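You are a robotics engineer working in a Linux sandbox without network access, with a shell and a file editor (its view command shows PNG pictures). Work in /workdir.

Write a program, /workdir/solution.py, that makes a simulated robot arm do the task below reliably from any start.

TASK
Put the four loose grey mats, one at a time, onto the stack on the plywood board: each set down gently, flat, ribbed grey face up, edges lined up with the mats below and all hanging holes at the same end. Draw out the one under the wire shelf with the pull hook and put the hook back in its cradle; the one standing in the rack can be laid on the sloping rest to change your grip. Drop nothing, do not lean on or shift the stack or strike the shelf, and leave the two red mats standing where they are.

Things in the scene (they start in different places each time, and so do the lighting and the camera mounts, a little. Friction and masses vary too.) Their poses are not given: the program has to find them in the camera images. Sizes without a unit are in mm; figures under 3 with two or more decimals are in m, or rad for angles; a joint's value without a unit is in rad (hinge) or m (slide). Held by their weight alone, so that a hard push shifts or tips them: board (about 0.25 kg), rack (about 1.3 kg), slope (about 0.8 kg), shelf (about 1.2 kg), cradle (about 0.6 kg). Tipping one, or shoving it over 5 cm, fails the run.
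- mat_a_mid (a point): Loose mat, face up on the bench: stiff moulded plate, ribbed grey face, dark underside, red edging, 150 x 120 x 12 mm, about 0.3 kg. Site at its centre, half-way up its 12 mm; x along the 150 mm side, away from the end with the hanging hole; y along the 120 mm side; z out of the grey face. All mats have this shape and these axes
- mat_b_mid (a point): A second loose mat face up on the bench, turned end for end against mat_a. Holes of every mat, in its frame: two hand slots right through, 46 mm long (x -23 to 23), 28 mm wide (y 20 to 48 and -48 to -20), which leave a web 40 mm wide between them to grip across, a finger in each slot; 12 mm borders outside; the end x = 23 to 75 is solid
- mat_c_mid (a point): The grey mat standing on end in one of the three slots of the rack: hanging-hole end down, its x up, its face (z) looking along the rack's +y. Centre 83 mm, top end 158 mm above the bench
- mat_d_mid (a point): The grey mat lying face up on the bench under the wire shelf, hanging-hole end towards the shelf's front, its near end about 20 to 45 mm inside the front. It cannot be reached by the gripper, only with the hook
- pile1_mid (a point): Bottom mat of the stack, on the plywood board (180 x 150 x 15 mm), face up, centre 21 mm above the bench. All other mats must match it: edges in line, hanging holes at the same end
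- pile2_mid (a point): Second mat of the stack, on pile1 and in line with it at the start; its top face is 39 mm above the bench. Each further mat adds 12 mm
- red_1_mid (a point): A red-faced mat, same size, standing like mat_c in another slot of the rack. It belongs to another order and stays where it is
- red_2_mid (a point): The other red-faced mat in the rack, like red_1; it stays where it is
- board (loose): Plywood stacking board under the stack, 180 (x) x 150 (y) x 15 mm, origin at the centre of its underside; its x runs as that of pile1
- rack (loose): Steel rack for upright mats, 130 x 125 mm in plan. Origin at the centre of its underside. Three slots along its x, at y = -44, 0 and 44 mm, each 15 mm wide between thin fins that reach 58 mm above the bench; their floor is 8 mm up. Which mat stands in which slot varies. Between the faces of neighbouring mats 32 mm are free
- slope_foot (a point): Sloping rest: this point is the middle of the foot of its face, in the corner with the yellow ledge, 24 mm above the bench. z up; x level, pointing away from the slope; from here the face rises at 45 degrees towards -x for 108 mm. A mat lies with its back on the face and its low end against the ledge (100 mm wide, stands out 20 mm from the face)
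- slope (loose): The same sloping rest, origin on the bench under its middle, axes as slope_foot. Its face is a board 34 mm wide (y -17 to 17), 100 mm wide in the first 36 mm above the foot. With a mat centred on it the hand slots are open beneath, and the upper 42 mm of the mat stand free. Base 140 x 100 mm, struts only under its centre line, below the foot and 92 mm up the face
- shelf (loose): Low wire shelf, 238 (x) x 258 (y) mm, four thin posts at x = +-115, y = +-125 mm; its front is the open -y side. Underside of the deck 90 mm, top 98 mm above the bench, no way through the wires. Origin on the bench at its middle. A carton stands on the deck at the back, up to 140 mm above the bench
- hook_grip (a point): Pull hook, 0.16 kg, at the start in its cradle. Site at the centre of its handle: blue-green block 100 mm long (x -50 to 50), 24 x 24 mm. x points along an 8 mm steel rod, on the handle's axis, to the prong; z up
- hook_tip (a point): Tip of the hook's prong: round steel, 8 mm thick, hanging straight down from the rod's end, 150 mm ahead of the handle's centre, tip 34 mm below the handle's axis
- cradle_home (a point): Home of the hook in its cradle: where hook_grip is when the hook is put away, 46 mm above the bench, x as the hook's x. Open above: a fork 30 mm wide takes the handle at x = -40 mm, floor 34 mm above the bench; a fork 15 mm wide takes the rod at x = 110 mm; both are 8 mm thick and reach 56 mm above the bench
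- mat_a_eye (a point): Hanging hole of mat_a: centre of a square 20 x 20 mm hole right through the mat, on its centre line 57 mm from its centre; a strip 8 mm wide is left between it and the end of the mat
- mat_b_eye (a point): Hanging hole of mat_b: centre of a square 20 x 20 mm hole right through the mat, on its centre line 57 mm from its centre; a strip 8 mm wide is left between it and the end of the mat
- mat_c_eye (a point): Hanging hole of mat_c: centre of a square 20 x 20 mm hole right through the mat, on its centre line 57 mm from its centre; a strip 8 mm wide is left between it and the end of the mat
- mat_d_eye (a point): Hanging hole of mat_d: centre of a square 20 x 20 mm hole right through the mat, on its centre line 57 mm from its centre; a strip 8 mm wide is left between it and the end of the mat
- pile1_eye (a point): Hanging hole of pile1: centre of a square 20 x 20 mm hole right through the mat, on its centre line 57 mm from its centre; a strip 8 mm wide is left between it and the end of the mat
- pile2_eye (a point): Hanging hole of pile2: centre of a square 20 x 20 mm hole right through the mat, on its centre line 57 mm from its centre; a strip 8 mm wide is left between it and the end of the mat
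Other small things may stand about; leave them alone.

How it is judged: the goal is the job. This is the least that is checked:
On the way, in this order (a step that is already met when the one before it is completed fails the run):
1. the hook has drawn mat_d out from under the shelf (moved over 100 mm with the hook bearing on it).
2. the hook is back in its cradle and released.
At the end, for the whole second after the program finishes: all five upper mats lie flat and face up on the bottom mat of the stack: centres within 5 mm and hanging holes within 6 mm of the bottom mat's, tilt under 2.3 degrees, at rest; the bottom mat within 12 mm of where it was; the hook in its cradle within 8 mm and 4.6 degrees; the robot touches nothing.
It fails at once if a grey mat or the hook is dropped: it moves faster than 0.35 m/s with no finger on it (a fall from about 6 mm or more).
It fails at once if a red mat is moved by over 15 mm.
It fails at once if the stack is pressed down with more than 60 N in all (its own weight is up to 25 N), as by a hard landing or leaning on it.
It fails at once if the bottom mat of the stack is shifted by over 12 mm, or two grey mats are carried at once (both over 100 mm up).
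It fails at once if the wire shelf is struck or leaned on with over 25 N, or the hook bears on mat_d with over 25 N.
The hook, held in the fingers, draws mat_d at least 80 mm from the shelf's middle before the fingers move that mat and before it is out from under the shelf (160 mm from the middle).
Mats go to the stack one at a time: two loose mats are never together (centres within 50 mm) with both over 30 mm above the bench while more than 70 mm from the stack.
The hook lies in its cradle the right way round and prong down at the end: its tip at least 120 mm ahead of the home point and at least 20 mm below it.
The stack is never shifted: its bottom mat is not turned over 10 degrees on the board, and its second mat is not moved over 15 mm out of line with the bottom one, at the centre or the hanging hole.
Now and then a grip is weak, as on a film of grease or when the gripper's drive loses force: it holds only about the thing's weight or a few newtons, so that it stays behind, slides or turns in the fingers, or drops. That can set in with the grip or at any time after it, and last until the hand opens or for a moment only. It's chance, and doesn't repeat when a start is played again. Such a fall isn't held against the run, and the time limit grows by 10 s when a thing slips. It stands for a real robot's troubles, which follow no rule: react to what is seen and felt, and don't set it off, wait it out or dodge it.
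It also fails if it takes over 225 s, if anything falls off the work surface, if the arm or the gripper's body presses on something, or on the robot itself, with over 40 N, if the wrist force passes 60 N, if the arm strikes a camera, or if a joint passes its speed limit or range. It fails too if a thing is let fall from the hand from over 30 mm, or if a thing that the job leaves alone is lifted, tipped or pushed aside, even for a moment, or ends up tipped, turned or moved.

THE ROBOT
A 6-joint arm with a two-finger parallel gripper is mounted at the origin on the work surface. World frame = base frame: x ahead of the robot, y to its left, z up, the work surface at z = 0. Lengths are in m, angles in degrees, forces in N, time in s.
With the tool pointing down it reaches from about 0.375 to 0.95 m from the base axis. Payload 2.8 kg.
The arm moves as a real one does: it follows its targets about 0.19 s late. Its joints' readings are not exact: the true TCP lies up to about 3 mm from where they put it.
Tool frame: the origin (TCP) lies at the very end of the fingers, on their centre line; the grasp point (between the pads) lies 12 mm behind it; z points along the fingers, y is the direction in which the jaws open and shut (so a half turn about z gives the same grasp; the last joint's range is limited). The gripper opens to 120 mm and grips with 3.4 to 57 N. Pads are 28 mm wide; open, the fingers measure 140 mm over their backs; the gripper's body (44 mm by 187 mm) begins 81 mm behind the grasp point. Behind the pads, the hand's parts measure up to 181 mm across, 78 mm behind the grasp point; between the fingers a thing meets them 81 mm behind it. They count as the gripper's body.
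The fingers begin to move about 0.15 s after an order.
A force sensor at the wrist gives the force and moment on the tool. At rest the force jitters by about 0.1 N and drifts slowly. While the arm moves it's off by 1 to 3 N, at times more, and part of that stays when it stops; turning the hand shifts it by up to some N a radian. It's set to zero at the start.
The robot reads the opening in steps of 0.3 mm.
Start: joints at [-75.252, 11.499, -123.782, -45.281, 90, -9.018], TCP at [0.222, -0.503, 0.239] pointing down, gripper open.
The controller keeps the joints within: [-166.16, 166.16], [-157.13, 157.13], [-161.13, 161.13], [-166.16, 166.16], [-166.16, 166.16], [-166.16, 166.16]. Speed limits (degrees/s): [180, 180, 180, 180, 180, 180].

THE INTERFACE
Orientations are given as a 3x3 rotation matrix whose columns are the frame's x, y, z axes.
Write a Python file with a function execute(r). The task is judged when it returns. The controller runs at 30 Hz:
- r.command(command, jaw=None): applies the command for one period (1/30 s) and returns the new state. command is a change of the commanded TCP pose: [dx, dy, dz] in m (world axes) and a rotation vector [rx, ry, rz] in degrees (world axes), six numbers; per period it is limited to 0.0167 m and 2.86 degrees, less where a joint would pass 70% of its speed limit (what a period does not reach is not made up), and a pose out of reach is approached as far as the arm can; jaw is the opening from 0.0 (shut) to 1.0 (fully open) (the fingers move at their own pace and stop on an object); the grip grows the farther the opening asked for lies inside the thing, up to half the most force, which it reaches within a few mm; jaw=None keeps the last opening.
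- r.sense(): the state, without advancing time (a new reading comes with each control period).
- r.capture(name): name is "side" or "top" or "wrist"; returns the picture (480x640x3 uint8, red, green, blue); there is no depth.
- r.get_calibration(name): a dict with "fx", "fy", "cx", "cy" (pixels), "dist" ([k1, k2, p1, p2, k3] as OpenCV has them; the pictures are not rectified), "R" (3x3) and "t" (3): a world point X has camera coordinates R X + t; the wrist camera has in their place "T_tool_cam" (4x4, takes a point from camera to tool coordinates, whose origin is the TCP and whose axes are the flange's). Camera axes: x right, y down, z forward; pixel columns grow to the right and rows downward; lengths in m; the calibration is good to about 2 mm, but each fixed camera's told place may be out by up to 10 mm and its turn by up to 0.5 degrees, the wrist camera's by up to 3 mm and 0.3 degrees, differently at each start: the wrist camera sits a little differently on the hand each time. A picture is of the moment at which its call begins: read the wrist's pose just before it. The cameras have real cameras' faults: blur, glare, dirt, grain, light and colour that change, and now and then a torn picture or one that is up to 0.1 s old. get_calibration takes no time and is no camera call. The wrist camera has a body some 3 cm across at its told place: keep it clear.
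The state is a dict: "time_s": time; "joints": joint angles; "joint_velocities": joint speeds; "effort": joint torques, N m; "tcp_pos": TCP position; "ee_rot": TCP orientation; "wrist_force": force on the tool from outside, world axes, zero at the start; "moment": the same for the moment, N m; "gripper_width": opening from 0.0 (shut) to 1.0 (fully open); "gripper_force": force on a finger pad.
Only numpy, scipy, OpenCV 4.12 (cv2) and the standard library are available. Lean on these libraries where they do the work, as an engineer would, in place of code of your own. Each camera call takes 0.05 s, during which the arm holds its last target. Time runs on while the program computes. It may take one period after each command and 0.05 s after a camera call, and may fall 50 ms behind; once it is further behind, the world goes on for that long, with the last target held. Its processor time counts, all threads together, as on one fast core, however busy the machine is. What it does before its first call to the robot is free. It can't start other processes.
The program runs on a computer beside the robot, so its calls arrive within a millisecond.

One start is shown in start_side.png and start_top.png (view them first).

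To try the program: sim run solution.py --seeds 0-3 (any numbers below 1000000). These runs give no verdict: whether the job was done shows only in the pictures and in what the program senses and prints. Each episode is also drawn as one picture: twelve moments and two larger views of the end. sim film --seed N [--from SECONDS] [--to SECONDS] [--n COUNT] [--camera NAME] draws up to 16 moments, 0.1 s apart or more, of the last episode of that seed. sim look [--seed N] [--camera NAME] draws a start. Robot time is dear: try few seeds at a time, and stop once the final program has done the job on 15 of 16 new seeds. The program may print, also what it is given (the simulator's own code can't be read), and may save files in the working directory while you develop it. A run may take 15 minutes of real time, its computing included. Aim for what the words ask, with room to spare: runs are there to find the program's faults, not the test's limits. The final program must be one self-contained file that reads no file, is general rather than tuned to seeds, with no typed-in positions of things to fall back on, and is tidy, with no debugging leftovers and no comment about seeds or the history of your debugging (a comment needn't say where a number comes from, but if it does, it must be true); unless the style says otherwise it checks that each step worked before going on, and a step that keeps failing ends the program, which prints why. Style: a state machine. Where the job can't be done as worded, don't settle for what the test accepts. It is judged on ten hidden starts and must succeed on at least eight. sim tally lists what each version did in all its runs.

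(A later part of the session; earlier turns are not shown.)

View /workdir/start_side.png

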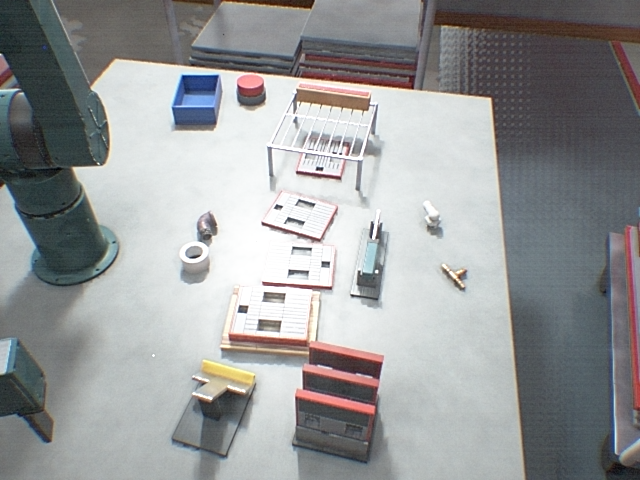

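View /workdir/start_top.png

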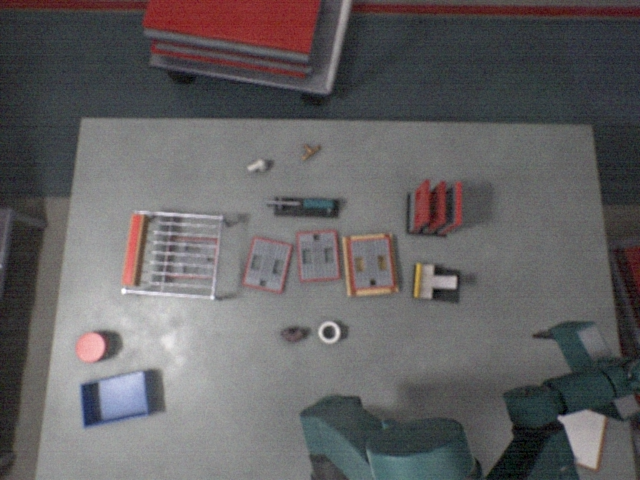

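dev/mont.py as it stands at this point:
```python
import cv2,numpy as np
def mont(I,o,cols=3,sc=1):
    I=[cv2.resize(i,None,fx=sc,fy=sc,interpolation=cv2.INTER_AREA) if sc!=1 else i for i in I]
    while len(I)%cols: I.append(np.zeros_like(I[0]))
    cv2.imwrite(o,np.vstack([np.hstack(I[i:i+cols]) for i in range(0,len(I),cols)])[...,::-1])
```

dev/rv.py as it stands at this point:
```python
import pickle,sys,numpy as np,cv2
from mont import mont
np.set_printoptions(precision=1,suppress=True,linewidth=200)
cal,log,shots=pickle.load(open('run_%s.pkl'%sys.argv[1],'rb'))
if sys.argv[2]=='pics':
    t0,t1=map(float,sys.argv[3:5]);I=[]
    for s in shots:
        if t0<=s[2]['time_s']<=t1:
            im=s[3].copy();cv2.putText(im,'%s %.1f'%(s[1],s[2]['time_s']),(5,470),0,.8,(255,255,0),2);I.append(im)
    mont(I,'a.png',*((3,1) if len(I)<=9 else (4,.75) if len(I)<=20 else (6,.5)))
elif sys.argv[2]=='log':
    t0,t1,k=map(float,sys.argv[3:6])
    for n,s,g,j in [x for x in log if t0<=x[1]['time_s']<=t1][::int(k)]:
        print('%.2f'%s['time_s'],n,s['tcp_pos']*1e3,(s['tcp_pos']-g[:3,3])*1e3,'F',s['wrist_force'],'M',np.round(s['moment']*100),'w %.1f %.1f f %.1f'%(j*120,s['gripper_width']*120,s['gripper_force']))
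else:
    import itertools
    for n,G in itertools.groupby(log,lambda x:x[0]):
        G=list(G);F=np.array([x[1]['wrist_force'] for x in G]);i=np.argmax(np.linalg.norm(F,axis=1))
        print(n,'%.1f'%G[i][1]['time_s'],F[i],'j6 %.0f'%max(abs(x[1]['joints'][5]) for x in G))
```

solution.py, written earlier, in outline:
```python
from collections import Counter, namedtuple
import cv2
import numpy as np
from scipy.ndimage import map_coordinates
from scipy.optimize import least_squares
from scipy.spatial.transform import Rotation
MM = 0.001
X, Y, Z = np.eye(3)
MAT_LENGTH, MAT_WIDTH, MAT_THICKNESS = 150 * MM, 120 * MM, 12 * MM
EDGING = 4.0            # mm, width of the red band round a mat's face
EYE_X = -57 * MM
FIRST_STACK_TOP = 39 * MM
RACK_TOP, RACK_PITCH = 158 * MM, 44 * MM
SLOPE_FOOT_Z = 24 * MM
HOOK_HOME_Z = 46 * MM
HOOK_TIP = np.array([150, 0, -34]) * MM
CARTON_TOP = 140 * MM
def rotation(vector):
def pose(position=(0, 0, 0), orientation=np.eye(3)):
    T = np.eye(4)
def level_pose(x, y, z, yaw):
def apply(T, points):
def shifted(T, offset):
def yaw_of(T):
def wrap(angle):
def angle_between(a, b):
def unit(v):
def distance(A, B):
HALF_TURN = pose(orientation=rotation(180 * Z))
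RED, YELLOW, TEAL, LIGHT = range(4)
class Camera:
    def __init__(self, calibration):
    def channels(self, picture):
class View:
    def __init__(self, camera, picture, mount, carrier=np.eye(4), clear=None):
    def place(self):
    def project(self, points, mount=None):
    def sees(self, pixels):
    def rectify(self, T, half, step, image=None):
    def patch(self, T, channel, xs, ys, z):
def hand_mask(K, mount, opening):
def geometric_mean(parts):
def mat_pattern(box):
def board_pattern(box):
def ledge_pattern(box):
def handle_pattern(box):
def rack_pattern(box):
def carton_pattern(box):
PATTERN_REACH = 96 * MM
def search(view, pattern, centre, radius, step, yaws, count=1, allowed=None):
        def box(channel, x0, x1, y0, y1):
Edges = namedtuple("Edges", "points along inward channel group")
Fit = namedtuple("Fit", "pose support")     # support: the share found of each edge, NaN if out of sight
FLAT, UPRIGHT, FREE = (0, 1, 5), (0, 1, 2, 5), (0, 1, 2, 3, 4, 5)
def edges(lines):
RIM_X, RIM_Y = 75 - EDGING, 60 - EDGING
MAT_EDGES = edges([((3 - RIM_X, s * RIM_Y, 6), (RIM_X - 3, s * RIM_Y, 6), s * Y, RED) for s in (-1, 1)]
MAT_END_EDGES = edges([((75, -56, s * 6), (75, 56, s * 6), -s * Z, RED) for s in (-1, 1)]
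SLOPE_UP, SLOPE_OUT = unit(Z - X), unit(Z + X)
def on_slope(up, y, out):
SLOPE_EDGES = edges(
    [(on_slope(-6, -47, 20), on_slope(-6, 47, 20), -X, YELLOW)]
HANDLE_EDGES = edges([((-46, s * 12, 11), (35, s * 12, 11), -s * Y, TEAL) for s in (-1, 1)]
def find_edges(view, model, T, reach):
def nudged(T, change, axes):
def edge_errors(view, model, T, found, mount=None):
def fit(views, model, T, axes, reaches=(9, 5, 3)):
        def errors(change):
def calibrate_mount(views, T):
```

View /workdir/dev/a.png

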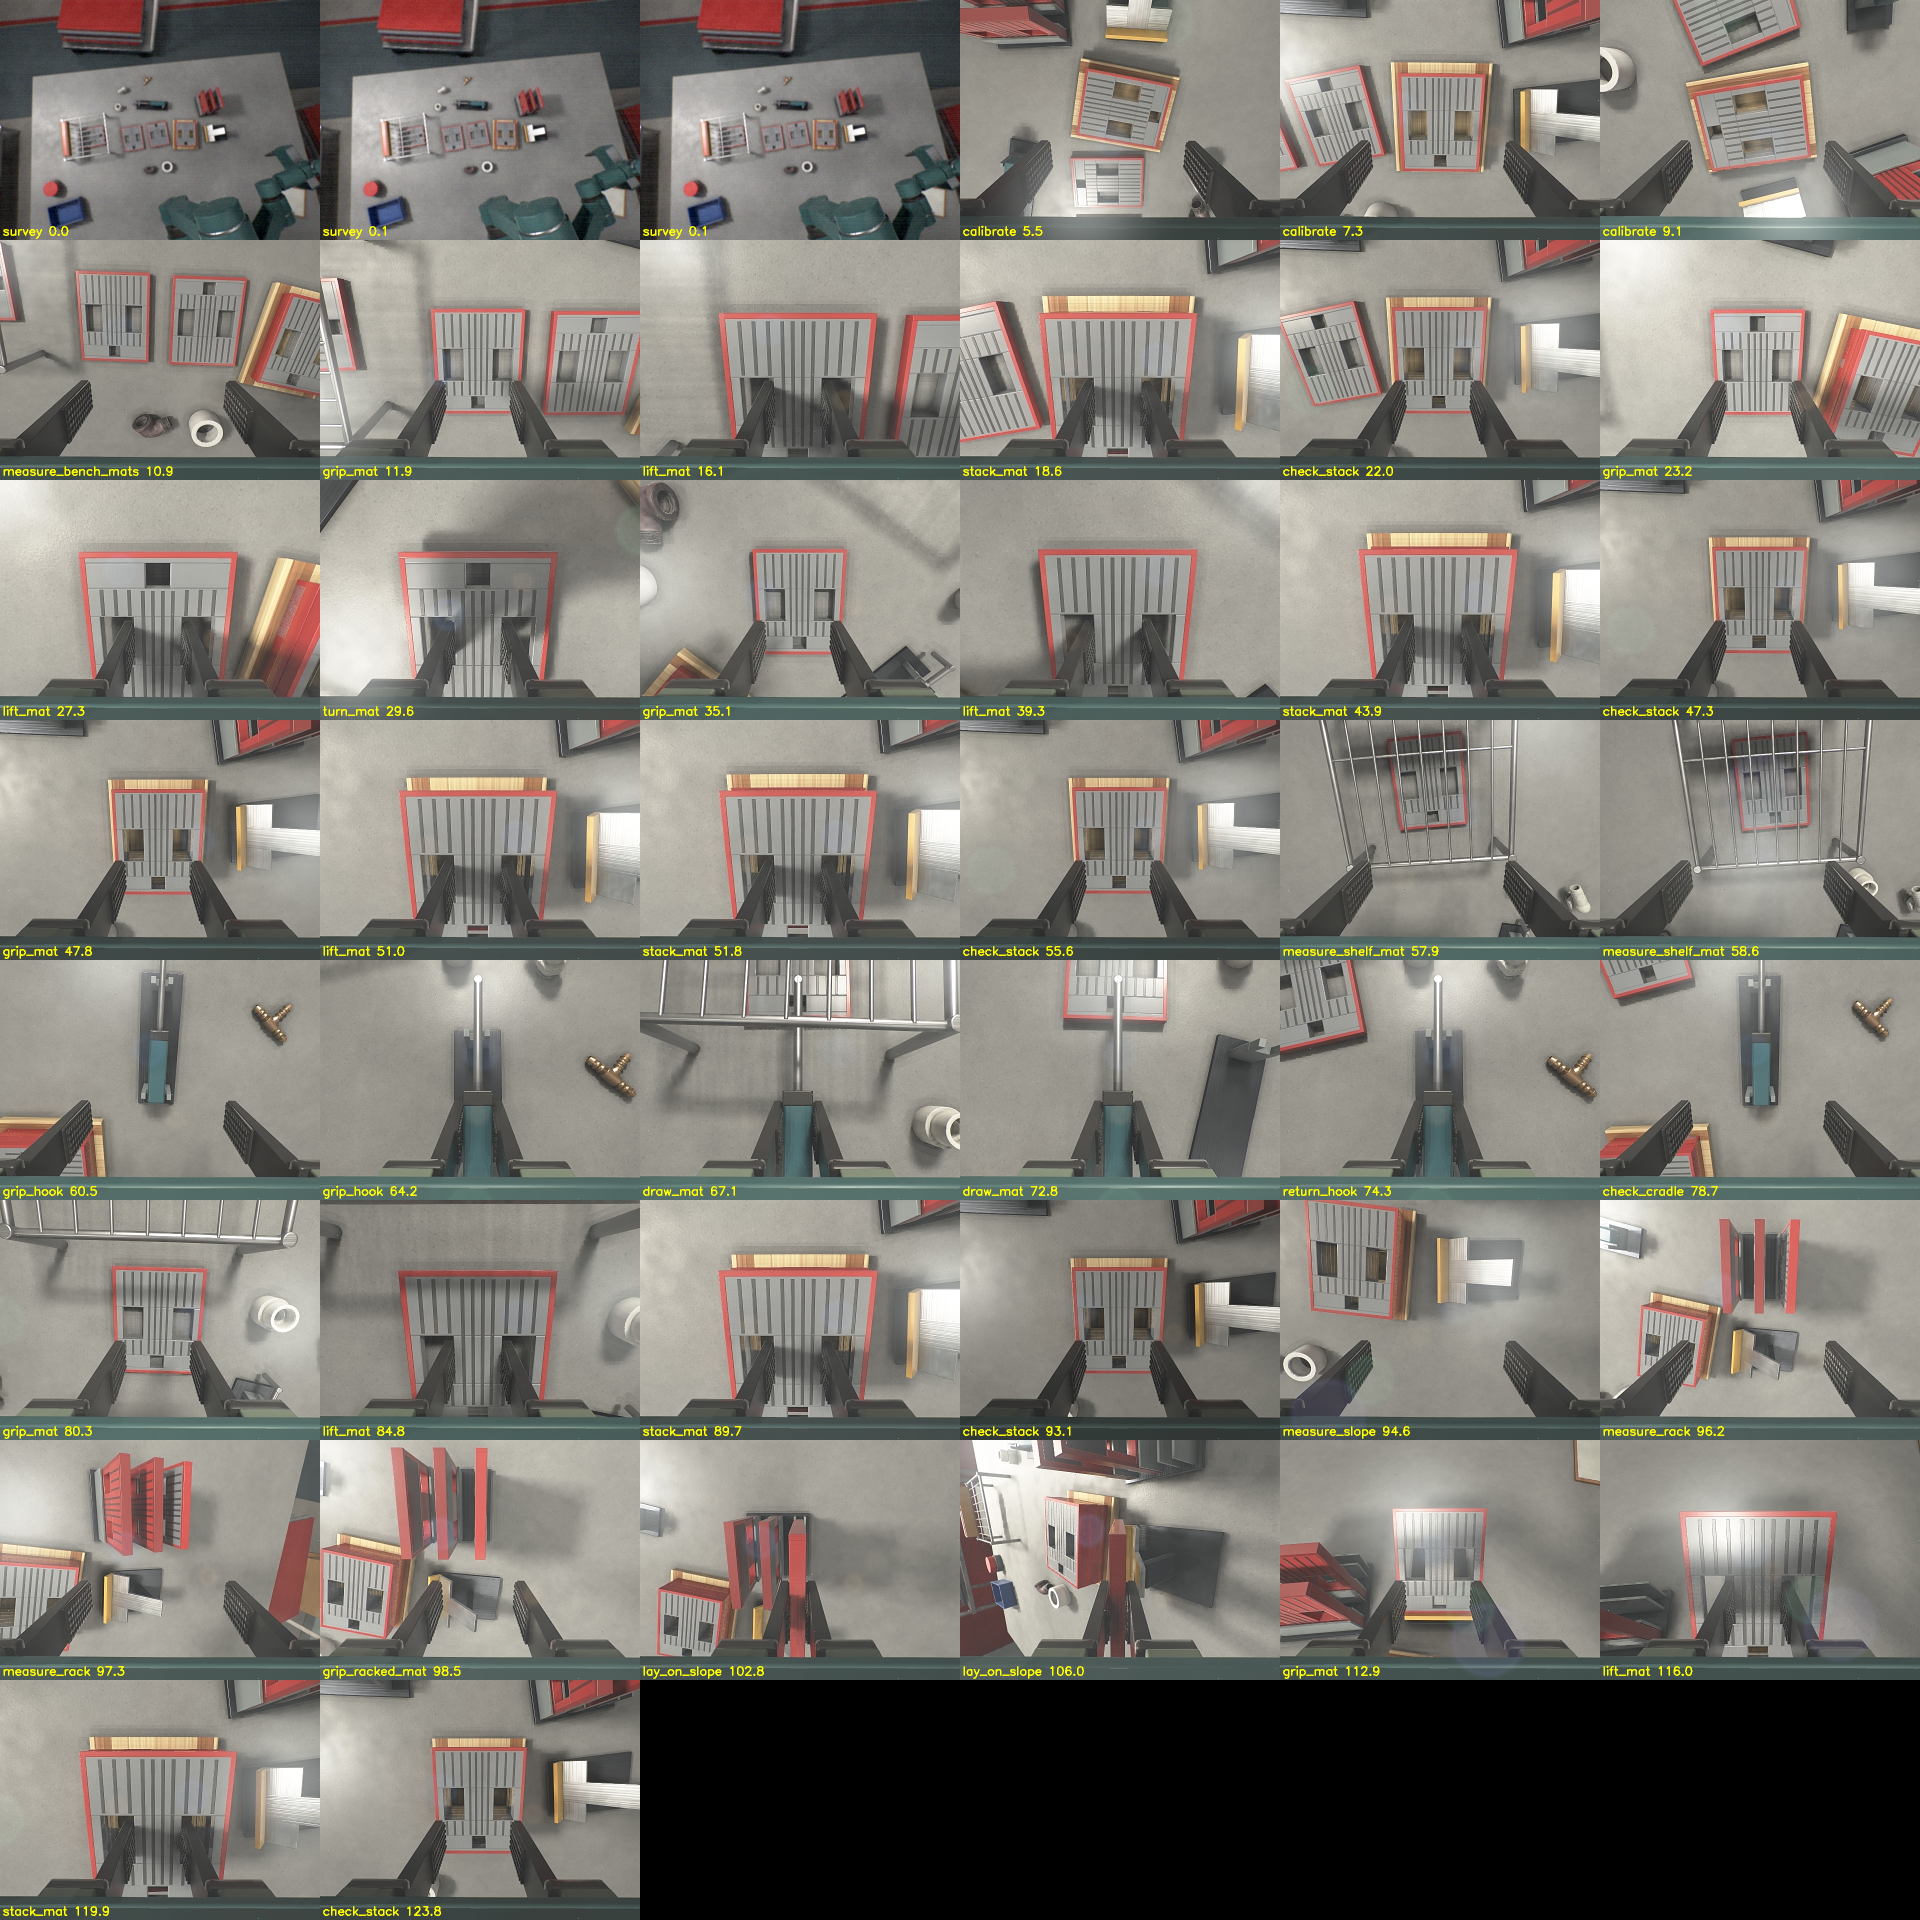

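```bash
cd /workdir/dev; cat > t4.py <<'E'
import sys,pickle
sys.path.insert(0,'..')
from solution import *
from mont import mont
np.set_printoptions(precision=2,suppress=True,linewidth=200)
def load(k):
    cal,log,shots=pickle.load(open('run_%s.pkl'%k,'rb'));c=Camera(cal['wrist']);V=[]
    for n,name,s,im,d,m,h in shots:
        if n!='wrist':continue
        v=View(c,im,m,pose(s['tcp_pos']+h*Z,s['ee_rot']),hand_mask(c.K,m,s['gripper_width']*.12));v.im=cv2.remap(im,*c.maps,1);v.name=name;v.d=d;v.s=s;v.t=s['time_s'];V.append(v)
    return V
def draw(v,model,T,im=None):
    im=(v.im*(0.6+0.4*v.clear[...,None])).astype('u1') if im is None else im
    for p in v.project(apply(T,model.points)): cv2.circle(im,tuple(np.round(p*8).astype(int)),6,(0,255,0),-1,8,3)
    return im
def fm(T): return np.r_[T[:3,3]*1e3,Rotation.from_matrix(T[:3,:3]).as_rotvec(degrees=True)]
if __name__=='__main__':
  I=[]
  for k in sys.argv[1:]:
   for v in load(k):
    if v.name in('grip_hook','draw_mat','return_hook') and v.s['gripper_width']<.25:
        T=v.carrier@np.linalg.inv(HOOK_GRIP)
        v.clear[:430]=1
        F=fit([v],HANDLE_EDGES,T,(0,1,2,4,5));print(v.name,fm(np.linalg.inv(T)@F.pose),F.support)
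        I.append(cv2.resize(draw(v,HANDLE_EDGES,F.pose)[:,220:420],None,fx=2,fy=2))
  mont(I,'a.png',4)
E
python3 t4.py 12386; python3 rv.py 12386 log 67 77.5 3;  python3 rv.py 12386 log 106 110.5 3
```

View /workdir/dev/a.png

```text
grip_hook [-0.35  0.26 -8.23  0.   -1.18  0.12] [0.92 0.85 1.    nan]
draw_mat [-2.21 -0.41  0.38 -0.01 11.5   1.23] [0.25 1.   1.    nan]
draw_mat [-2.07 -0.4  -0.15 -0.   10.55  1.29] [0.25 1.   1.    nan]
return_hook [-0.55  0.25 -7.86  0.   -0.31  0.19] [0.92 0.85 1.    nan]
67.00 draw_mat [519.2 283.   43.8] [-0.1 -2.2 -0.4] F [-0.1  0.3 -1.3] M [-35.  -4.   0.] w 10.1 23.9 f 28.5
67.10 draw_mat [519.2 284.6  43.9] [-0.1 -0.5 -0.3] F [ 0.1  0.2 -1.3] M [-38.  -5.  -0.] w 10.1 23.9 f 28.5
67.25 draw_mat [519.4 284.9  43.8] [ 0.1 -0.3  0.2] F [ 0.  -0.  -1.3] M [-39.  -4.  -0.] w 10.1 23.9 f 28.5
67.35 draw_mat [519.7 285.1  43.4] [ 0.4 -0.1  3.6] F [ 0.  -0.2 -1.2] M [-38.  -5.   0.] w 10.1 23.9 f 28.5
67.45 draw_mat [519.5 285.   40.7] [ 0.2 -0.1  2.5] F [-0.4 -0.  -2.3] M [-39.  -5.  -0.] w 10.1 23.9 f 28.5
67.55 draw_mat [519.  285.   38.3] [-0.3 -0.2  0.1] F [-0.4 -0.1 -1.7] M [-40.  -4.   1.] w 10.1 23.9 f 28.5
67.65 draw_mat [519.2 285.1  37.9] [-0.1 -0.1 -0.3] F [-0.2 -0.4 -1.1] M [-39.  -5.   0.] w 10.1 23.9 f 28.5
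67.75 draw_mat [519.4 285.2  37.9] [ 0.  -0.  -0.3] F [-0.1 -0.3 -1.3] M [-40.  -5.   0.] w 10.1 23.9 f 28.5
67.85 draw_mat [519.5 285.2  37.8] [0.1 0.1 1. ] F [-0.1  0.1 -0.9] M [-38.  -5.   1.] w 10.1 23.9 f 28.5
67.95 draw_mat [519.5 285.2  36.9] [0.1 0.1 1.5] F [ 0.2 -0.2 -1.3] M [-39.  -5.   0.] w 10.1 23.9 f 28.5
68.05 draw_mat [519.4 285.2  35.4] [0.  0.  1.5] F [-0.4 -0.2 -0.6] M [-39.  -4.   0.] w 10.1 23.9 f 28.5
68.15 draw_mat [519.3 285.2  34. ] [-0.  -0.   1.5] F [-0.3 -0.5 -0.8] M [-38.  -5.  -0.] w 10.1 23.9 f 28.5
68.25 draw_mat [519.3 285.2  32.6] [0.  0.  1.5] F [ 0.6  0.2 -0.8] M [-39.  -5.   0.] w 10.1 23.9 f 28.5
68.35 draw_mat [519.3 285.2  31.1] [-0.   0.   1.5] F [-0.1 -0.3 -0.9] M [-40.  -5.  -0.] w 10.1 23.9 f 28.5
68.45 draw_mat [519.4 285.2  29.7] [ 0.  -0.   1.6] F [-0.1 -0.3 -1.5] M [-39.  -4.   0.] w 10.1 23.9 f 28.5
68.55 draw_mat [519.4 285.2  28.3] [ 0.  -0.   1.6] F [-0.2 -0.2 -1.1] M [-39.  -5.  -0.] w 10.1 23.9 f 28.5
68.65 draw_mat [519.3 285.2  26.9] [-0.   0.   0.6] F [-0.3  0.4 -0.9] M [-39.  -6.   0.] w 10.1 23.9 f 28.5
68.75 draw_mat [519.2 285.1  26. ] [-0.1 -0.  -0.2] F [-0.2 -0.1 -1.2] M [-40.  -5.   0.] w 10.1 23.9 f 28.5
68.85 draw_mat [519.4 285.2  25.9] [ 0.   0.  -0.3] F [-0.1  0.2 -1. ] M [-40.  -5.   1.] w 10.1 23.9 f 28.5
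68.95 draw_mat [519.4 285.1  25.9] [-0.   0.5 -0.4] F [-0.2 -0.1 -1. ] M [-39.  -5.   1.] w 10.1 23.9 f 28.5
69.05 draw_mat [519.4 285.2  25.9] [-0.3  3.7 -0.3] F [-0.1  0.2 -1. ] M [-39.  -5.  -0.] w 10.1 23.9 f 28.5
69.15 draw_mat [519.4 285.1  25.9] [-1.  10.5 -0.3] F [-0.6  1.3 -1. ] M [-31.  -0.   1.] w 10.1 23.9 f 28.5
69.25 draw_mat [521.9 279.8  25.8] [ 0.7 13.9 -0.4] F [-0.3  0.  -1.2] M [-34. -12.  -2.] w 10.1 23.9 f 28.5
69.35 draw_mat [521.4 271.1  24.2] [-0.7 14.2 -2. ] F [-1.4  1.4 -2. ] M [-18.   3.   2.] w 10.1 23.9 f 28.5
69.45 draw_mat [522.7 261.4  25. ] [-0.2 13.4 -1.2] F [-0.   3.4 -2.1] M [-17.  -4.  -0.] w 10.1 23.9 f 28.5
69.55 draw_mat [523.4 251.8  25.2] [-0.5 12.7 -1. ] F [-0.4  0.4 -2.1] M [-27.  -2.   1.] w 10.1 23.9 f 28.5
69.65 draw_mat [524.2 242.6  25.6] [-0.6 12.4 -0.6] F [-0.6  0.6 -0.6] M [-25.  -4.   0.] w 10.1 23.9 f 28.5
69.75 draw_mat [524.9 233.5  25.7] [-0.7 12.2 -0.5] F [ 0.4  0.7 -0.5] M [-25.  -3.   1.] w 10.1 23.9 f 28.5
69.85 draw_mat [525.7 224.5  25.7] [-0.8 12.1 -0.5] F [ 0.   1.7 -2.5] M [-24.  -3.   1.] w 10.1 23.9 f 28.5
69.95 draw_mat [526.4 215.6  25.8] [-0.9 12.2 -0.5] F [-1.3  0.1 -2.2] M [-26.  -3.   0.] w 10.1 23.9 f 28.5
70.05 draw_mat [527.2 206.9  25.8] [-1.  12.4 -0.4] F [-0.8  0.8 -1.6] M [-24.  -3.  -0.] w 10.1 23.9 f 28.5
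70.15 draw_mat [528.  198.   25.8] [-1.1 12.4 -0.4] F [-0.6  1.5 -0.8] M [-25.  -3.  -0.] w 10.1 23.9 f 28.5
70.25 draw_mat [528.9 189.1  25.8] [-1.1 12.4 -0.4] F [-0.8  2.2 -1.8] M [-24.  -4.   0.] w 10.1 23.9 f 28.5
70.35 draw_mat [529.7 180.3  25.8] [-1.1 12.6 -0.4] F [-0.4  1.3 -0.6] M [-26.  -3.   1.] w 10.1 23.9 f 28.5
70.45 draw_mat [530.6 171.5  25.9] [-1.1 12.7 -0.3] F [-0.8  1.  -0.5] M [-24.  -3.   1.] w 10.1 23.9 f 28.5
70.55 draw_mat [531.5 162.8  25.9] [-1.1 12.8 -0.3] F [-1.3  2.2 -1.1] M [-25.  -4.   1.] w 10.1 23.9 f 28.5
70.65 draw_mat [532.4 154.   26. ] [-1.1 13.  -0.2] F [ 0.4 -0.4 -2.3] M [-24.  -3.   0.] w 10.1 23.9 f 28.5
70.75 draw_mat [533.2 145.3  26. ] [-1.1 13.2 -0.2] F [ 0.7  0.6 -1.7] M [-25.  -4.   1.] w 10.1 23.9 f 28.5
70.85 draw_mat [534.2 136.2  26. ] [-1.1 13.  -0.2] F [0.9 0.6 0.1] M [-17.  -3.   0.] w 10.1 23.9 f 28.5
70.95 draw_mat [535.1 127.1  26. ] [-1.1 12.9 -0.2] F [-0.4 -0.5 -0.9] M [-15.  -4.   1.] w 10.1 23.9 f 28.5
71.05 draw_mat [535.8 118.1  25.9] [-1.2 12.7 -0.3] F [-1.4  1.3 -1.6] M [-15.  -3.  -1.] w 10.1 23.9 f 28.5
71.15 draw_mat [536.2 109.2  25.6] [-1.7 12.7 -0.6] F [ 0.2  0.4 -1. ] M [-15.  -3.  -0.] w 10.1 23.9 f 28.5
71.25 draw_mat [536.5 100.3  25.4] [-2.2 12.7 -0.8] F [-0.5  0.5 -0.6] M [-16.  -3.  -1.] w 10.1 23.9 f 28.5
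71.35 draw_mat [536.4  91.5  25. ] [-3.2 12.7 -1.2] F [-0.2 -0.3 -0.8] M [-16.  -4.  -1.] w 10.1 23.9 f 28.5
71.45 draw_mat [536.1  82.9  24.6] [-4.1 11.1 -1.6] F [-1.9  1.2 -0.9] M [-17.  -2.   1.] w 10.1 23.9 f 28.5
71.55 draw_mat [537.5  75.4  24.7] [-3.   6.7 -1.5] F [-0.3 -0.1 -1.5] M [-32.  -2.   1.] w 10.1 23.9 f 28.5
71.65 draw_mat [539.3  70.9  25.4] [-1.4  2.7 -0.8] F [-0.4  0.3 -0.6] M [-29.  -4.   1.] w 10.1 23.9 f 28.5
71.75 draw_mat [539.7  69.2  25.4] [-0.9  1.  -0.8] F [-0.3  0.8 -0.9] M [-27.  -3.   1.] w 10.1 23.9 f 28.5
71.85 draw_mat [540.   68.8  25.5] [-0.7  0.6 -0.7] F [-0.4  1.1 -1.3] M [-25.  -2.   2.] w 10.1 23.9 f 28.5
71.95 draw_mat [540.2  68.7  25.6] [-0.3 -0.9 -0.6] F [-0.4  0.8 -1. ] M [-24.  -1.   2.] w 10.1 23.9 f 28.5
72.05 draw_mat [540.2  68.7  25.6] [ 0.  -4.  -0.6] F [-0.3  0.6 -1.1] M [-24.  -2.   2.] w 10.1 23.9 f 28.5
72.15 draw_mat [540.2  68.7  25.6] [ 0.1 -4.5 -0.7] F [-0.3  0.3 -0.4] M [-30.  -2.   1.] w 10.1 23.9 f 28.5
72.25 draw_mat [540.1  69.8  25.6] [-0.1 -3.4 -4.5] F [ 0.1 -0.2 -0.8] M [-41.  -6.   1.] w 10.1 23.9 f 28.5
72.35 draw_mat [541.7  70.7  29.2] [ 1.6 -2.5 -8.3] F [-0.3 -0.6  0. ] M [-40.  11.  24.] w 10.1 23.9 f 28.5
72.45 draw_mat [543.3  71.3  35.9] [ 3.2 -1.9 -9. ] F [-0.1  0.9 -0.1] M [-36.  -1.   1.] w 10.1 23.9 f 28.5
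72.55 draw_mat [543.8  71.7  43.4] [ 3.6 -1.5 -7.1] F [-0.4  0.4 -1.3] M [-40.  -6.  -0.] w 10.1 23.9 f 28.5
72.65 draw_mat [542.5  72.3  48.6] [ 2.4 -0.9 -2.6] F [-0.1  0.1 -1.3] M [-37.  -4.   1.] w 10.1 23.9 f 28.5
72.75 draw_mat [541.5  72.6  50.5] [ 1.4 -0.6 -0.7] F [-0.5 -0.3 -0.8] M [-37.  -4.   0.] w 10.1 23.9 f 28.5
72.90 return_hook [540.4  72.8  50.6] [ 0.3 -0.4 -0.7] F [-0.6 -0.1 -1.4] M [-39.  -4.   0.] w 10.1 23.9 f 28.5
73.00 return_hook [540.   72.9  50.7] [-0.2 -0.3 -5.8] F [ 0.2 -0.3 -1.7] M [-40.  -7.   0.] w 10.1 23.9 f 28.5
73.10 return_hook [538.9  73.2  54.3] [ -1.3  -0.  -14.4] F [ 0.2 -0.5 -2.1] M [-43.  -1.   2.] w 10.1 23.9 f 28.5
73.20 return_hook [540.7  73.   64.2] [ 0.5 -0.1 -6.6] F [-0.8 -0.1  0.5] M [-37.  -6.  -0.] w 10.1 23.9 f 28.5
73.30 return_hook [541.4  73.   69.2] [-2.6 -0.1 -1.5] F [-0.2 -0.2 -0.7] M [-37.  -5.   1.] w 10.1 23.9 f 28.5
73.40 return_hook [540.1  73.5  68.4] [-18.3   0.9  -2.3] F [-0.9 -0.5 -1.7] M [-42.  12.   7.] w 10.1 23.9 f 28.5
73.50 return_hook [553.6  73.3  72.2] [-28.1   1.6   1.5] F [-0.6  1.   2. ] M [-33.  -5.  -0.] w 10.1 23.9 f 28.5
73.60 return_hook [573.5  72.2  73. ] [-33.2   1.4   2.2] F [ 0.1  0.4 -0.8] M [-39.   2.   1.] w 10.1 23.9 f 28.5
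73.70 return_hook [596.   71.4  72.7] [-35.6   1.4   1.9] F [-0.2 -0.8 -1.7] M [-40.   1.   1.] w 10.1 23.9 f 28.5
73.80 return_hook [619.9  70.5  72.6] [-32.9   1.3   1.8] F [-0.1 -1.4 -1.4] M [-39.  -0.  -0.] w 10.1 23.9 f 28.5
73.90 return_hook [641.2  69.7  72.5] [-22.2   0.9   1.7] F [ 0.6 -2.4 -0.5] M [-40.  -5.  -3.] w 10.1 23.9 f 28.5
74.00 return_hook [654.7  69.2  72.2] [-10.3   0.5   1.5] F [ 0.6 -1.  -0.1] M [-40.  -3.  -3.] w 10.1 23.9 f 28.5
74.10 return_hook [660.6  69.1  71.6] [-4.4  0.3  0.9] F [-0.2 -0.5 -1.1] M [-40.   1.  -2.] w 10.1 23.9 f 28.5
74.20 return_hook [662.8  69.   70.9] [-2.2  0.2  0.1] F [ 0.2  0.2 -1.5] M [-39.   4.  -0.] w 10.1 23.9 f 28.5
74.30 return_hook [663.8  68.9  70.6] [-1.2  0.1 -0.1] F [-0.3  0.4 -1.1] M [-39.   5.   0.] w 10.1 23.9 f 28.5
74.45 return_hook [664.5  68.8  70.4] [-0.5  0.1  0.1] F [-0.1  0.  -0.8] M [-40.   5.   0.] w 10.1 23.9 f 28.5
74.55 return_hook [664.6  68.9  69.8] [-0.3  0.1  3. ] F [-0.5 -0.1 -0.9] M [-38.   4.  -0.] w 10.1 23.9 f 28.5
74.65 return_hook [663.6  69.   66.1] [-1.3  0.2  4.2] F [ 0.1  1.  -0.4] M [-39.   3.   0.] w 10.1 23.9 f 28.5
74.75 return_hook [663.3  69.   61.6] [-1.7  0.3  4.5] F [-0.8  0.1 -1.8] M [-39.   6.   1.] w 10.1 23.9 f 28.5
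74.85 return_hook [664.2  68.9  57.7] [-0.8  0.1  5.4] F [-0.1  1.2 -0.9] M [-39.   4.   0.] w 10.1 23.9 f 28.5
74.95 return_hook [664.4  68.9  53.1] [-0.6  0.1  5.6] F [-0.7 -0.  -1.2] M [-39.   4.   0.] w 10.1 23.9 f 28.5
75.05 return_hook [664.6  68.8  48.6] [-0.4  0.1  5.9] F [-0.4 -0.3 -1.1] M [-39.   5.   1.] w 10.1 23.9 f 28.5
75.15 return_hook [664.7  68.8  43.9] [-0.2  0.   4.8] F [-0.3  0.2 -0.9] M [-39.   4.   1.] w 10.1 23.9 f 28.5
75.25 return_hook [664.5  68.8  40.1] [-0.5  0.1  1.3] F [ 0.2 -0.  -0.6] M [-41.   6.  -0.] w 10.1 23.9 f 28.5
75.35 return_hook [664.7  68.8  38.7] [-0.3  0.1 -0. ] F [-0.4 -0.  -1.1] M [-40.   5.   1.] w 10.1 23.9 f 28.5
75.45 return_hook [665.1  68.7  38.6] [ 0.1 -0.  -0.1] F [-0.4 -0.1 -1.1] M [-39.   5.   0.] w 10.1 23.9 f 28.5
75.55 return_hook [665.1  68.8  38.6] [ 0.1 -0.   0.2] F [-0.3 -0.1 -1. ] M [-39.   5.  -1.] w 10.1 23.9 f 28.5
75.65 return_hook [665.1  68.8  38.2] [ 0.1 -0.   1. ] F [-0.5  0.1 -0.8] M [-38.   4.  -0.] w 10.1 23.9 f 28.5
75.75 return_hook [664.8  68.8  37.1] [-0.2  0.   1. ] F [-0.6  0.1 -1.2] M [-38.   5.   0.] w 10.1 23.9 f 28.5
75.85 return_hook [665.   68.8  36. ] [0.  0.  1.1] F [-0.4  0.  -1.3] M [-39.   4.  -0.] w 10.1 23.9 f 28.5
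75.95 return_hook [665.2  68.7  35.1] [ 0.2 -0.   1.3] F [-0.6 -0.5 -0.6] M [-39.   4.   0.] w 10.1 23.9 f 28.5
76.05 return_hook [665.5  68.8  34.3] [0.5 0.  1.7] F [-0.3 -0.2  0.8] M [-29.  10.   1.] w 10.1 23.9 f 28.5
76.15 return_hook [666.4  68.9  34.3] [ 1.4  0.1 -0.5] F [-1.4 -0.3  5.6] M [-8. 32.  7.] w 13.1 23.9 f 28.5
76.25 return_hook [666.5  68.9  34.3] [ 1.5  0.1 -0.5] F [-0.3  0.   4.8] M [-12.  11.  -1.] w 22.1 23.9 f 28.5
76.35 return_hook [666.5  68.9  34.3] [ 1.5  0.1 -0.5] F [-0.5  0.   4.6] M [-13.  13.   0.] w 31.1 23.9 f 28.5
76.45 return_hook [666.   68.8  33.7] [ 1.   0.1 -1.1] F [0.3 0.6 1.2] M [-24.   1.   0.] w 40.1 25.3 f 0.0
76.55 return_hook [666.1  68.8  33.8] [ 1.1  0.  -0.9] F [-0.3  0.3  1.4] M [-26.   1.  -0.] w 49.1 32.8 f 0.0
76.65 return_hook [665.3  68.8  33.1] [ 0.3  0.1 -1.7] F [-0.5  0.2  1.1] M [-31.   6.   2.] w 50.0 41.7 f 0.0
76.75 return_hook [665.5  68.8  33.3] [ 0.5  0.  -1.5] F [ 0.2 -0.1  0.9] M [-29.   2.  -0.] w 50.0 48.6 f 0.0
76.85 return_hook [665.   68.9  32.8] [-0.   0.1 -2.9] F [-0.4  0.   0.3] M [-30.   4.   1.] w 50.0 49.8 f 0.0
76.95 return_hook [665.2  68.8  34.5] [ 0.2  0.  -9.4] F [-0.5 -0.2 -0.2] M [-31.   4.   1.] w 50.0 50.1 f 0.0
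77.05 return_hook [665.8  68.7  41.5] [  0.8  -0.1 -15.7] F [ 0.5 -0.4  0.8] M [-31.   4.   0.] w 50.0 50.1 f 0.0
77.15 return_hook [665.8  68.8  52.9] [  0.8   0.  -17.7] F [-1.1 -0.8  0.4] M [-30.   4.   1.] w 50.0 50.1 f 0.0
77.25 return_hook [666.2  68.8  66. ] [  1.2  -0.  -12.9] F [-0.1 -0.   1.6] M [-28.   4.   0.] w 50.0 50.1 f 0.0
77.35 check_cradle [666.7  68.7  75.8] [ 1.7 -0.1 -4.2] F [0.  0.7 0.7] M [-27.   2.  -0.] w 120.0 50.1 f 0.0
77.45 check_cradle [665.3  68.8  78.8] [ 0.3  0.1 -9.6] F [0.4 0.1 0.3] M [-30.   4.   0.] w 120.0 51.2 f 0.0
106.02 lay_on_slope [ 442.9 -333.9  137.6] [0.5 0.7 0.4] F [ 0.6 -0.1 -2.2] M [-110.   -2.   -1.] w 0.0 11.8 f 28.5
106.17 lay_on_slope [ 442.6 -334.3  137.2] [0.2 0.3 0.1] F [ 0.1  0.  -2. ] M [-111.   -2.   -0.] w 0.0 11.8 f 28.5
106.27 lay_on_slope [ 442.6 -334.6  136.8] [0.2 0.3 2.9] F [ 0.4  0.2 -1.8] M [-109.   -2.   -1.] w 0.0 11.8 f 28.5
106.37 lay_on_slope [ 442.  -334.1  134.6] [-0.4  1.3  5.6] F [ 0.9  0.3 -1.8] M [-109.   -2.   -1.] w 0.0 11.8 f 28.5
106.47 lay_on_slope [ 441.8 -334.2  130.4] [-0.6  1.6  6.3] F [ 0.3 -0.2 -1.8] M [-111.   -0.    2.] w 0.0 11.8 f 28.5
106.57 lay_on_slope [ 442.8 -336.3  126.6] [ 0.4 -0.3  4.3] F [-0.2 -0.4 -2.1] M [-114.   -4.   -2.] w 0.0 11.8 f 28.5
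106.67 lay_on_slope [ 443.  -336.9  124. ] [ 0.6 -0.9  1.7] F [-0.6  0.5 -2.6] M [-113.   -0.    0.] w 0.0 11.8 f 28.5
106.77 lay_on_slope [ 443.6 -337.7  123.6] [ 1.2 -1.7  1.3] F [-0.1 -0.2 -1.9] M [-111.   -2.   -1.] w 0.0 11.8 f 28.5
106.87 lay_on_slope [ 443.1 -337.   122.9] [ 0.7 -1.   0.6] F [ 0.6 -0.2 -2.6] M [-111.   -0.    1.] w 0.0 11.8 f 28.5
106.97 lay_on_slope [ 442.7 -336.4  122.3] [ 0.3 -0.4  0. ] F [ 0.4 -0.  -2.1] M [-110.   -2.   -0.] w 0.0 11.8 f 28.5
107.07 lay_on_slope [ 442.7 -336.4  122.2] [ 0.3 -0.2  0.1] F [-0.1  0.1 -1.8] M [-111.   -1.   -0.] w 0.0 11.8 f 28.5
107.17 lay_on_slope [ 442.7 -336.3  122.1] [0.2 0.4 0.6] F [ 0.2  0.1 -1.7] M [-109.    1.    2.] w 0.0 11.8 f 28.5
107.27 lay_on_slope [ 442.5 -336.2  121.2] [0.1 1.1 0.2] F [-0.1  0.5 -2.3] M [-111.   -0.    0.] w 0.0 11.8 f 28.5
107.37 lay_on_slope [ 442.  -336.4  120.3] [-0.4  1.5 -0.1] F [ 0.  -0.1 -2.2] M [-111.   -1.    0.] w 0.0 11.8 f 28.5
107.47 lay_on_slope [ 441.6 -336.2  119.5] [-0.8  2.2 -0.4] F [-0.5  0.2 -2. ] M [-110.   -2.   -0.] w 0.0 11.8 f 28.5
107.57 lay_on_slope [ 441.6 -336.5  118.6] [-0.9  2.5 -0.7] F [ 0.  -0.  -2.2] M [-113.   -2.   -1.] w 0.0 11.8 f 28.5
107.67 lay_on_slope [ 441.2 -336.4  117.8] [-1.2  3.1 -1. ] F [-0.4  0.3 -2.6] M [-110.   -1.    0.] w 0.0 11.8 f 28.5
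107.77 lay_on_slope [ 441.8 -337.7  117.7] [-0.6  2.5 -0.5] F [-0.3 -0.4 -2.7] M [-111.   -1.   -0.] w 0.0 11.8 f 28.5
107.87 lay_on_slope [ 442.4 -338.2  117.8] [-0.   2.5  0.2] F [-0.8  2.8  1.1] M [-7.  6. 13.] w 0.0 11.8 f 28.5
107.97 lay_on_slope [ 442.6 -339.1  117.6] [ 0.2  0.  -1.5] F [0.5 1.6 0.5] M [-38.  -8.  -5.] w 0.0 11.8 f 28.5
108.07 lay_on_slope [ 442.6 -339.2  117.6] [ 0.2 -0.3 -1.4] F [0.1 1.7 0.9] M [-32.  -1.  -0.] w 0.0 11.8 f 28.5
108.17 lay_on_slope [ 442.6 -339.2  117.6] [ 0.2 -0.8 -0.8] F [0.1 2.  0.6] M [-32.  -1.   0.] w 0.0 11.8 f 28.5
108.27 lay_on_slope [ 442.8 -339.6  117.6] [ 0.3 -1.8 -0.3] F [-0.3  1.9  1. ] M [-17.   7.   8.] w 0.0 11.8 f 28.5
108.37 lay_on_slope [ 443.  -340.3  117.6] [ 0.6 -3.   0.3] F [-0.9  2.1  1.2] M [-23.   9.   9.] w 0.0 11.8 f 28.5
108.47 lay_on_slope [ 443.1 -340.1  117.2] [ 0.7 -3.4  0.5] F [0.5 1.8 0.6] M [-24.  -3.  -5.] w 0.0 11.8 f 28.5
108.57 lay_on_slope [ 442.1 -338.9  116. ] [-0.3 -2.7 -0.2] F [ 0.6  1.1 -0.2] M [-50.  -7.  -1.] w 0.0 11.8 f 28.5
108.67 lay_on_slope [ 441.6 -338.2  115.2] [-0.8 -2.5 -0.4] F [ 0.1  1.3 -0.1] M [-56.  -8.  -1.] w 0.0 11.8 f 28.5
108.77 lay_on_slope [ 441.2 -337.5  114.6] [-1.2 -2.5 -0.4] F [-0.2  1.3  0.4] M [-50.  -9.  -0.] w 0.0 11.8 f 28.5
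108.87 lay_on_slope [ 441.1 -337.2  114.3] [-1.3 -2.7 -0.2] F [-1.6 -0.4  3.4] M [-23.  11.  22.] w 0.0 11.8 f 28.5
108.97 lay_on_slope [ 441.4 -337.3  114.4] [-1.  -1.3 -1.6] F [-2.5 -2.4  5.7] M [-3. 24. 41.] w 3.0 11.8 f 28.5
109.07 lay_on_slope [ 441.6 -337.   114.5] [-0.8 -1.  -1.5] F [-1.  -2.1  2.1] M [-57.   8.  19.] w 12.0 11.8 f 28.5
109.17 lay_on_slope [ 441.7 -336.9  114.6] [-0.7 -0.9 -1.4] F [-1.  -2.2  1.8] M [-68.  11.  21.] w 21.0 11.8 f 28.5
109.27 lay_on_slope [ 442.5 -336.   114.6] [ 0.   0.  -1.4] F [0.8 0.7 0.5] M [-53.  -4.  -6.] w 30.0 14.7 f 0.0
109.37 lay_on_slope [ 442.7 -335.8  114.8] [ 0.3  0.2 -1.2] F [ 0.3 -0.2  0.6] M [-58.  -2.  -1.] w 34.0 22.7 f 0.0
109.47 lay_on_slope [ 442.1 -334.9  114.5] [-0.3  1.1 -1.5] F [-0.1 -0.2  0.1] M [-60.  -1.   1.] w 34.0 31.1 f 0.0
109.57 lay_on_slope [ 442.2 -335.   114.7] [-0.2  1.1 -1.4] F [ 0.2 -0.7  0.6] M [-60.  -1.  -1.] w 34.0 33.7 f 0.0
109.67 lay_on_slope [ 441.6 -334.3  114.6] [-0.8  5.5 -5.2] F [ 0.1 -0.1  0.2] M [-61.   0.   1.] w 34.0 34.0 f 0.0
109.77 lay_on_slope [ 442.8 -335.9  118. ] [  0.3  12.8 -10.7] F [-0.5  0.9  0.7] M [-60.  -0.   1.] w 34.0 34.0 f 0.0
109.87 lay_on_slope [ 444.8 -342.9  125.7] [  2.2  15.4 -12.6] F [0.4 1.  1.1] M [-57.  -4.  -2.] w 34.0 34.0 f 0.0
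109.97 lay_on_slope [ 444.8 -352.8  134.5] [  2.1  13.2 -11.5] F [0.2 0.2 1. ] M [-60.  -1.   1.] w 34.0 34.0 f 0.0
110.07 lay_on_slope [ 444.9 -361.   142.2] [ 2.2  6.8 -5.6] F [-0.6 -0.8  0.7] M [-58.  -2.  -0.] w 34.0 34.0 f 0.0
110.17 lay_on_slope [ 444.  -365.1  145.9] [ 1.4  2.7 -6. ] F [-0.5 -0.4  1. ] M [-61.  -1.  -1.] w 34.0 34.0 f 0.0
110.27 lay_on_slope [ 442.4 -365.1  149.7] [ -0.3   2.7 -19.2] F [ 1.1  0.6 -0.3] M [-66.   0.   1.] w 34.0 34.0 f 0.0
110.37 lay_on_slope [ 442.4 -366.1  162.7] [ -0.3   1.7 -23.3] F [-0.3  0.6 -0.8] M [-62.  -0.   1.] w 34.0 34.0 f 0.0
110.47 grip_mat [ 443.7 -368.2  178.8] [  1.   -0.4 -11.2] F [-1.1 -0.1  0.5] M [-54.  -2.  -0.] w 58.0 34.0 f 0.0
```

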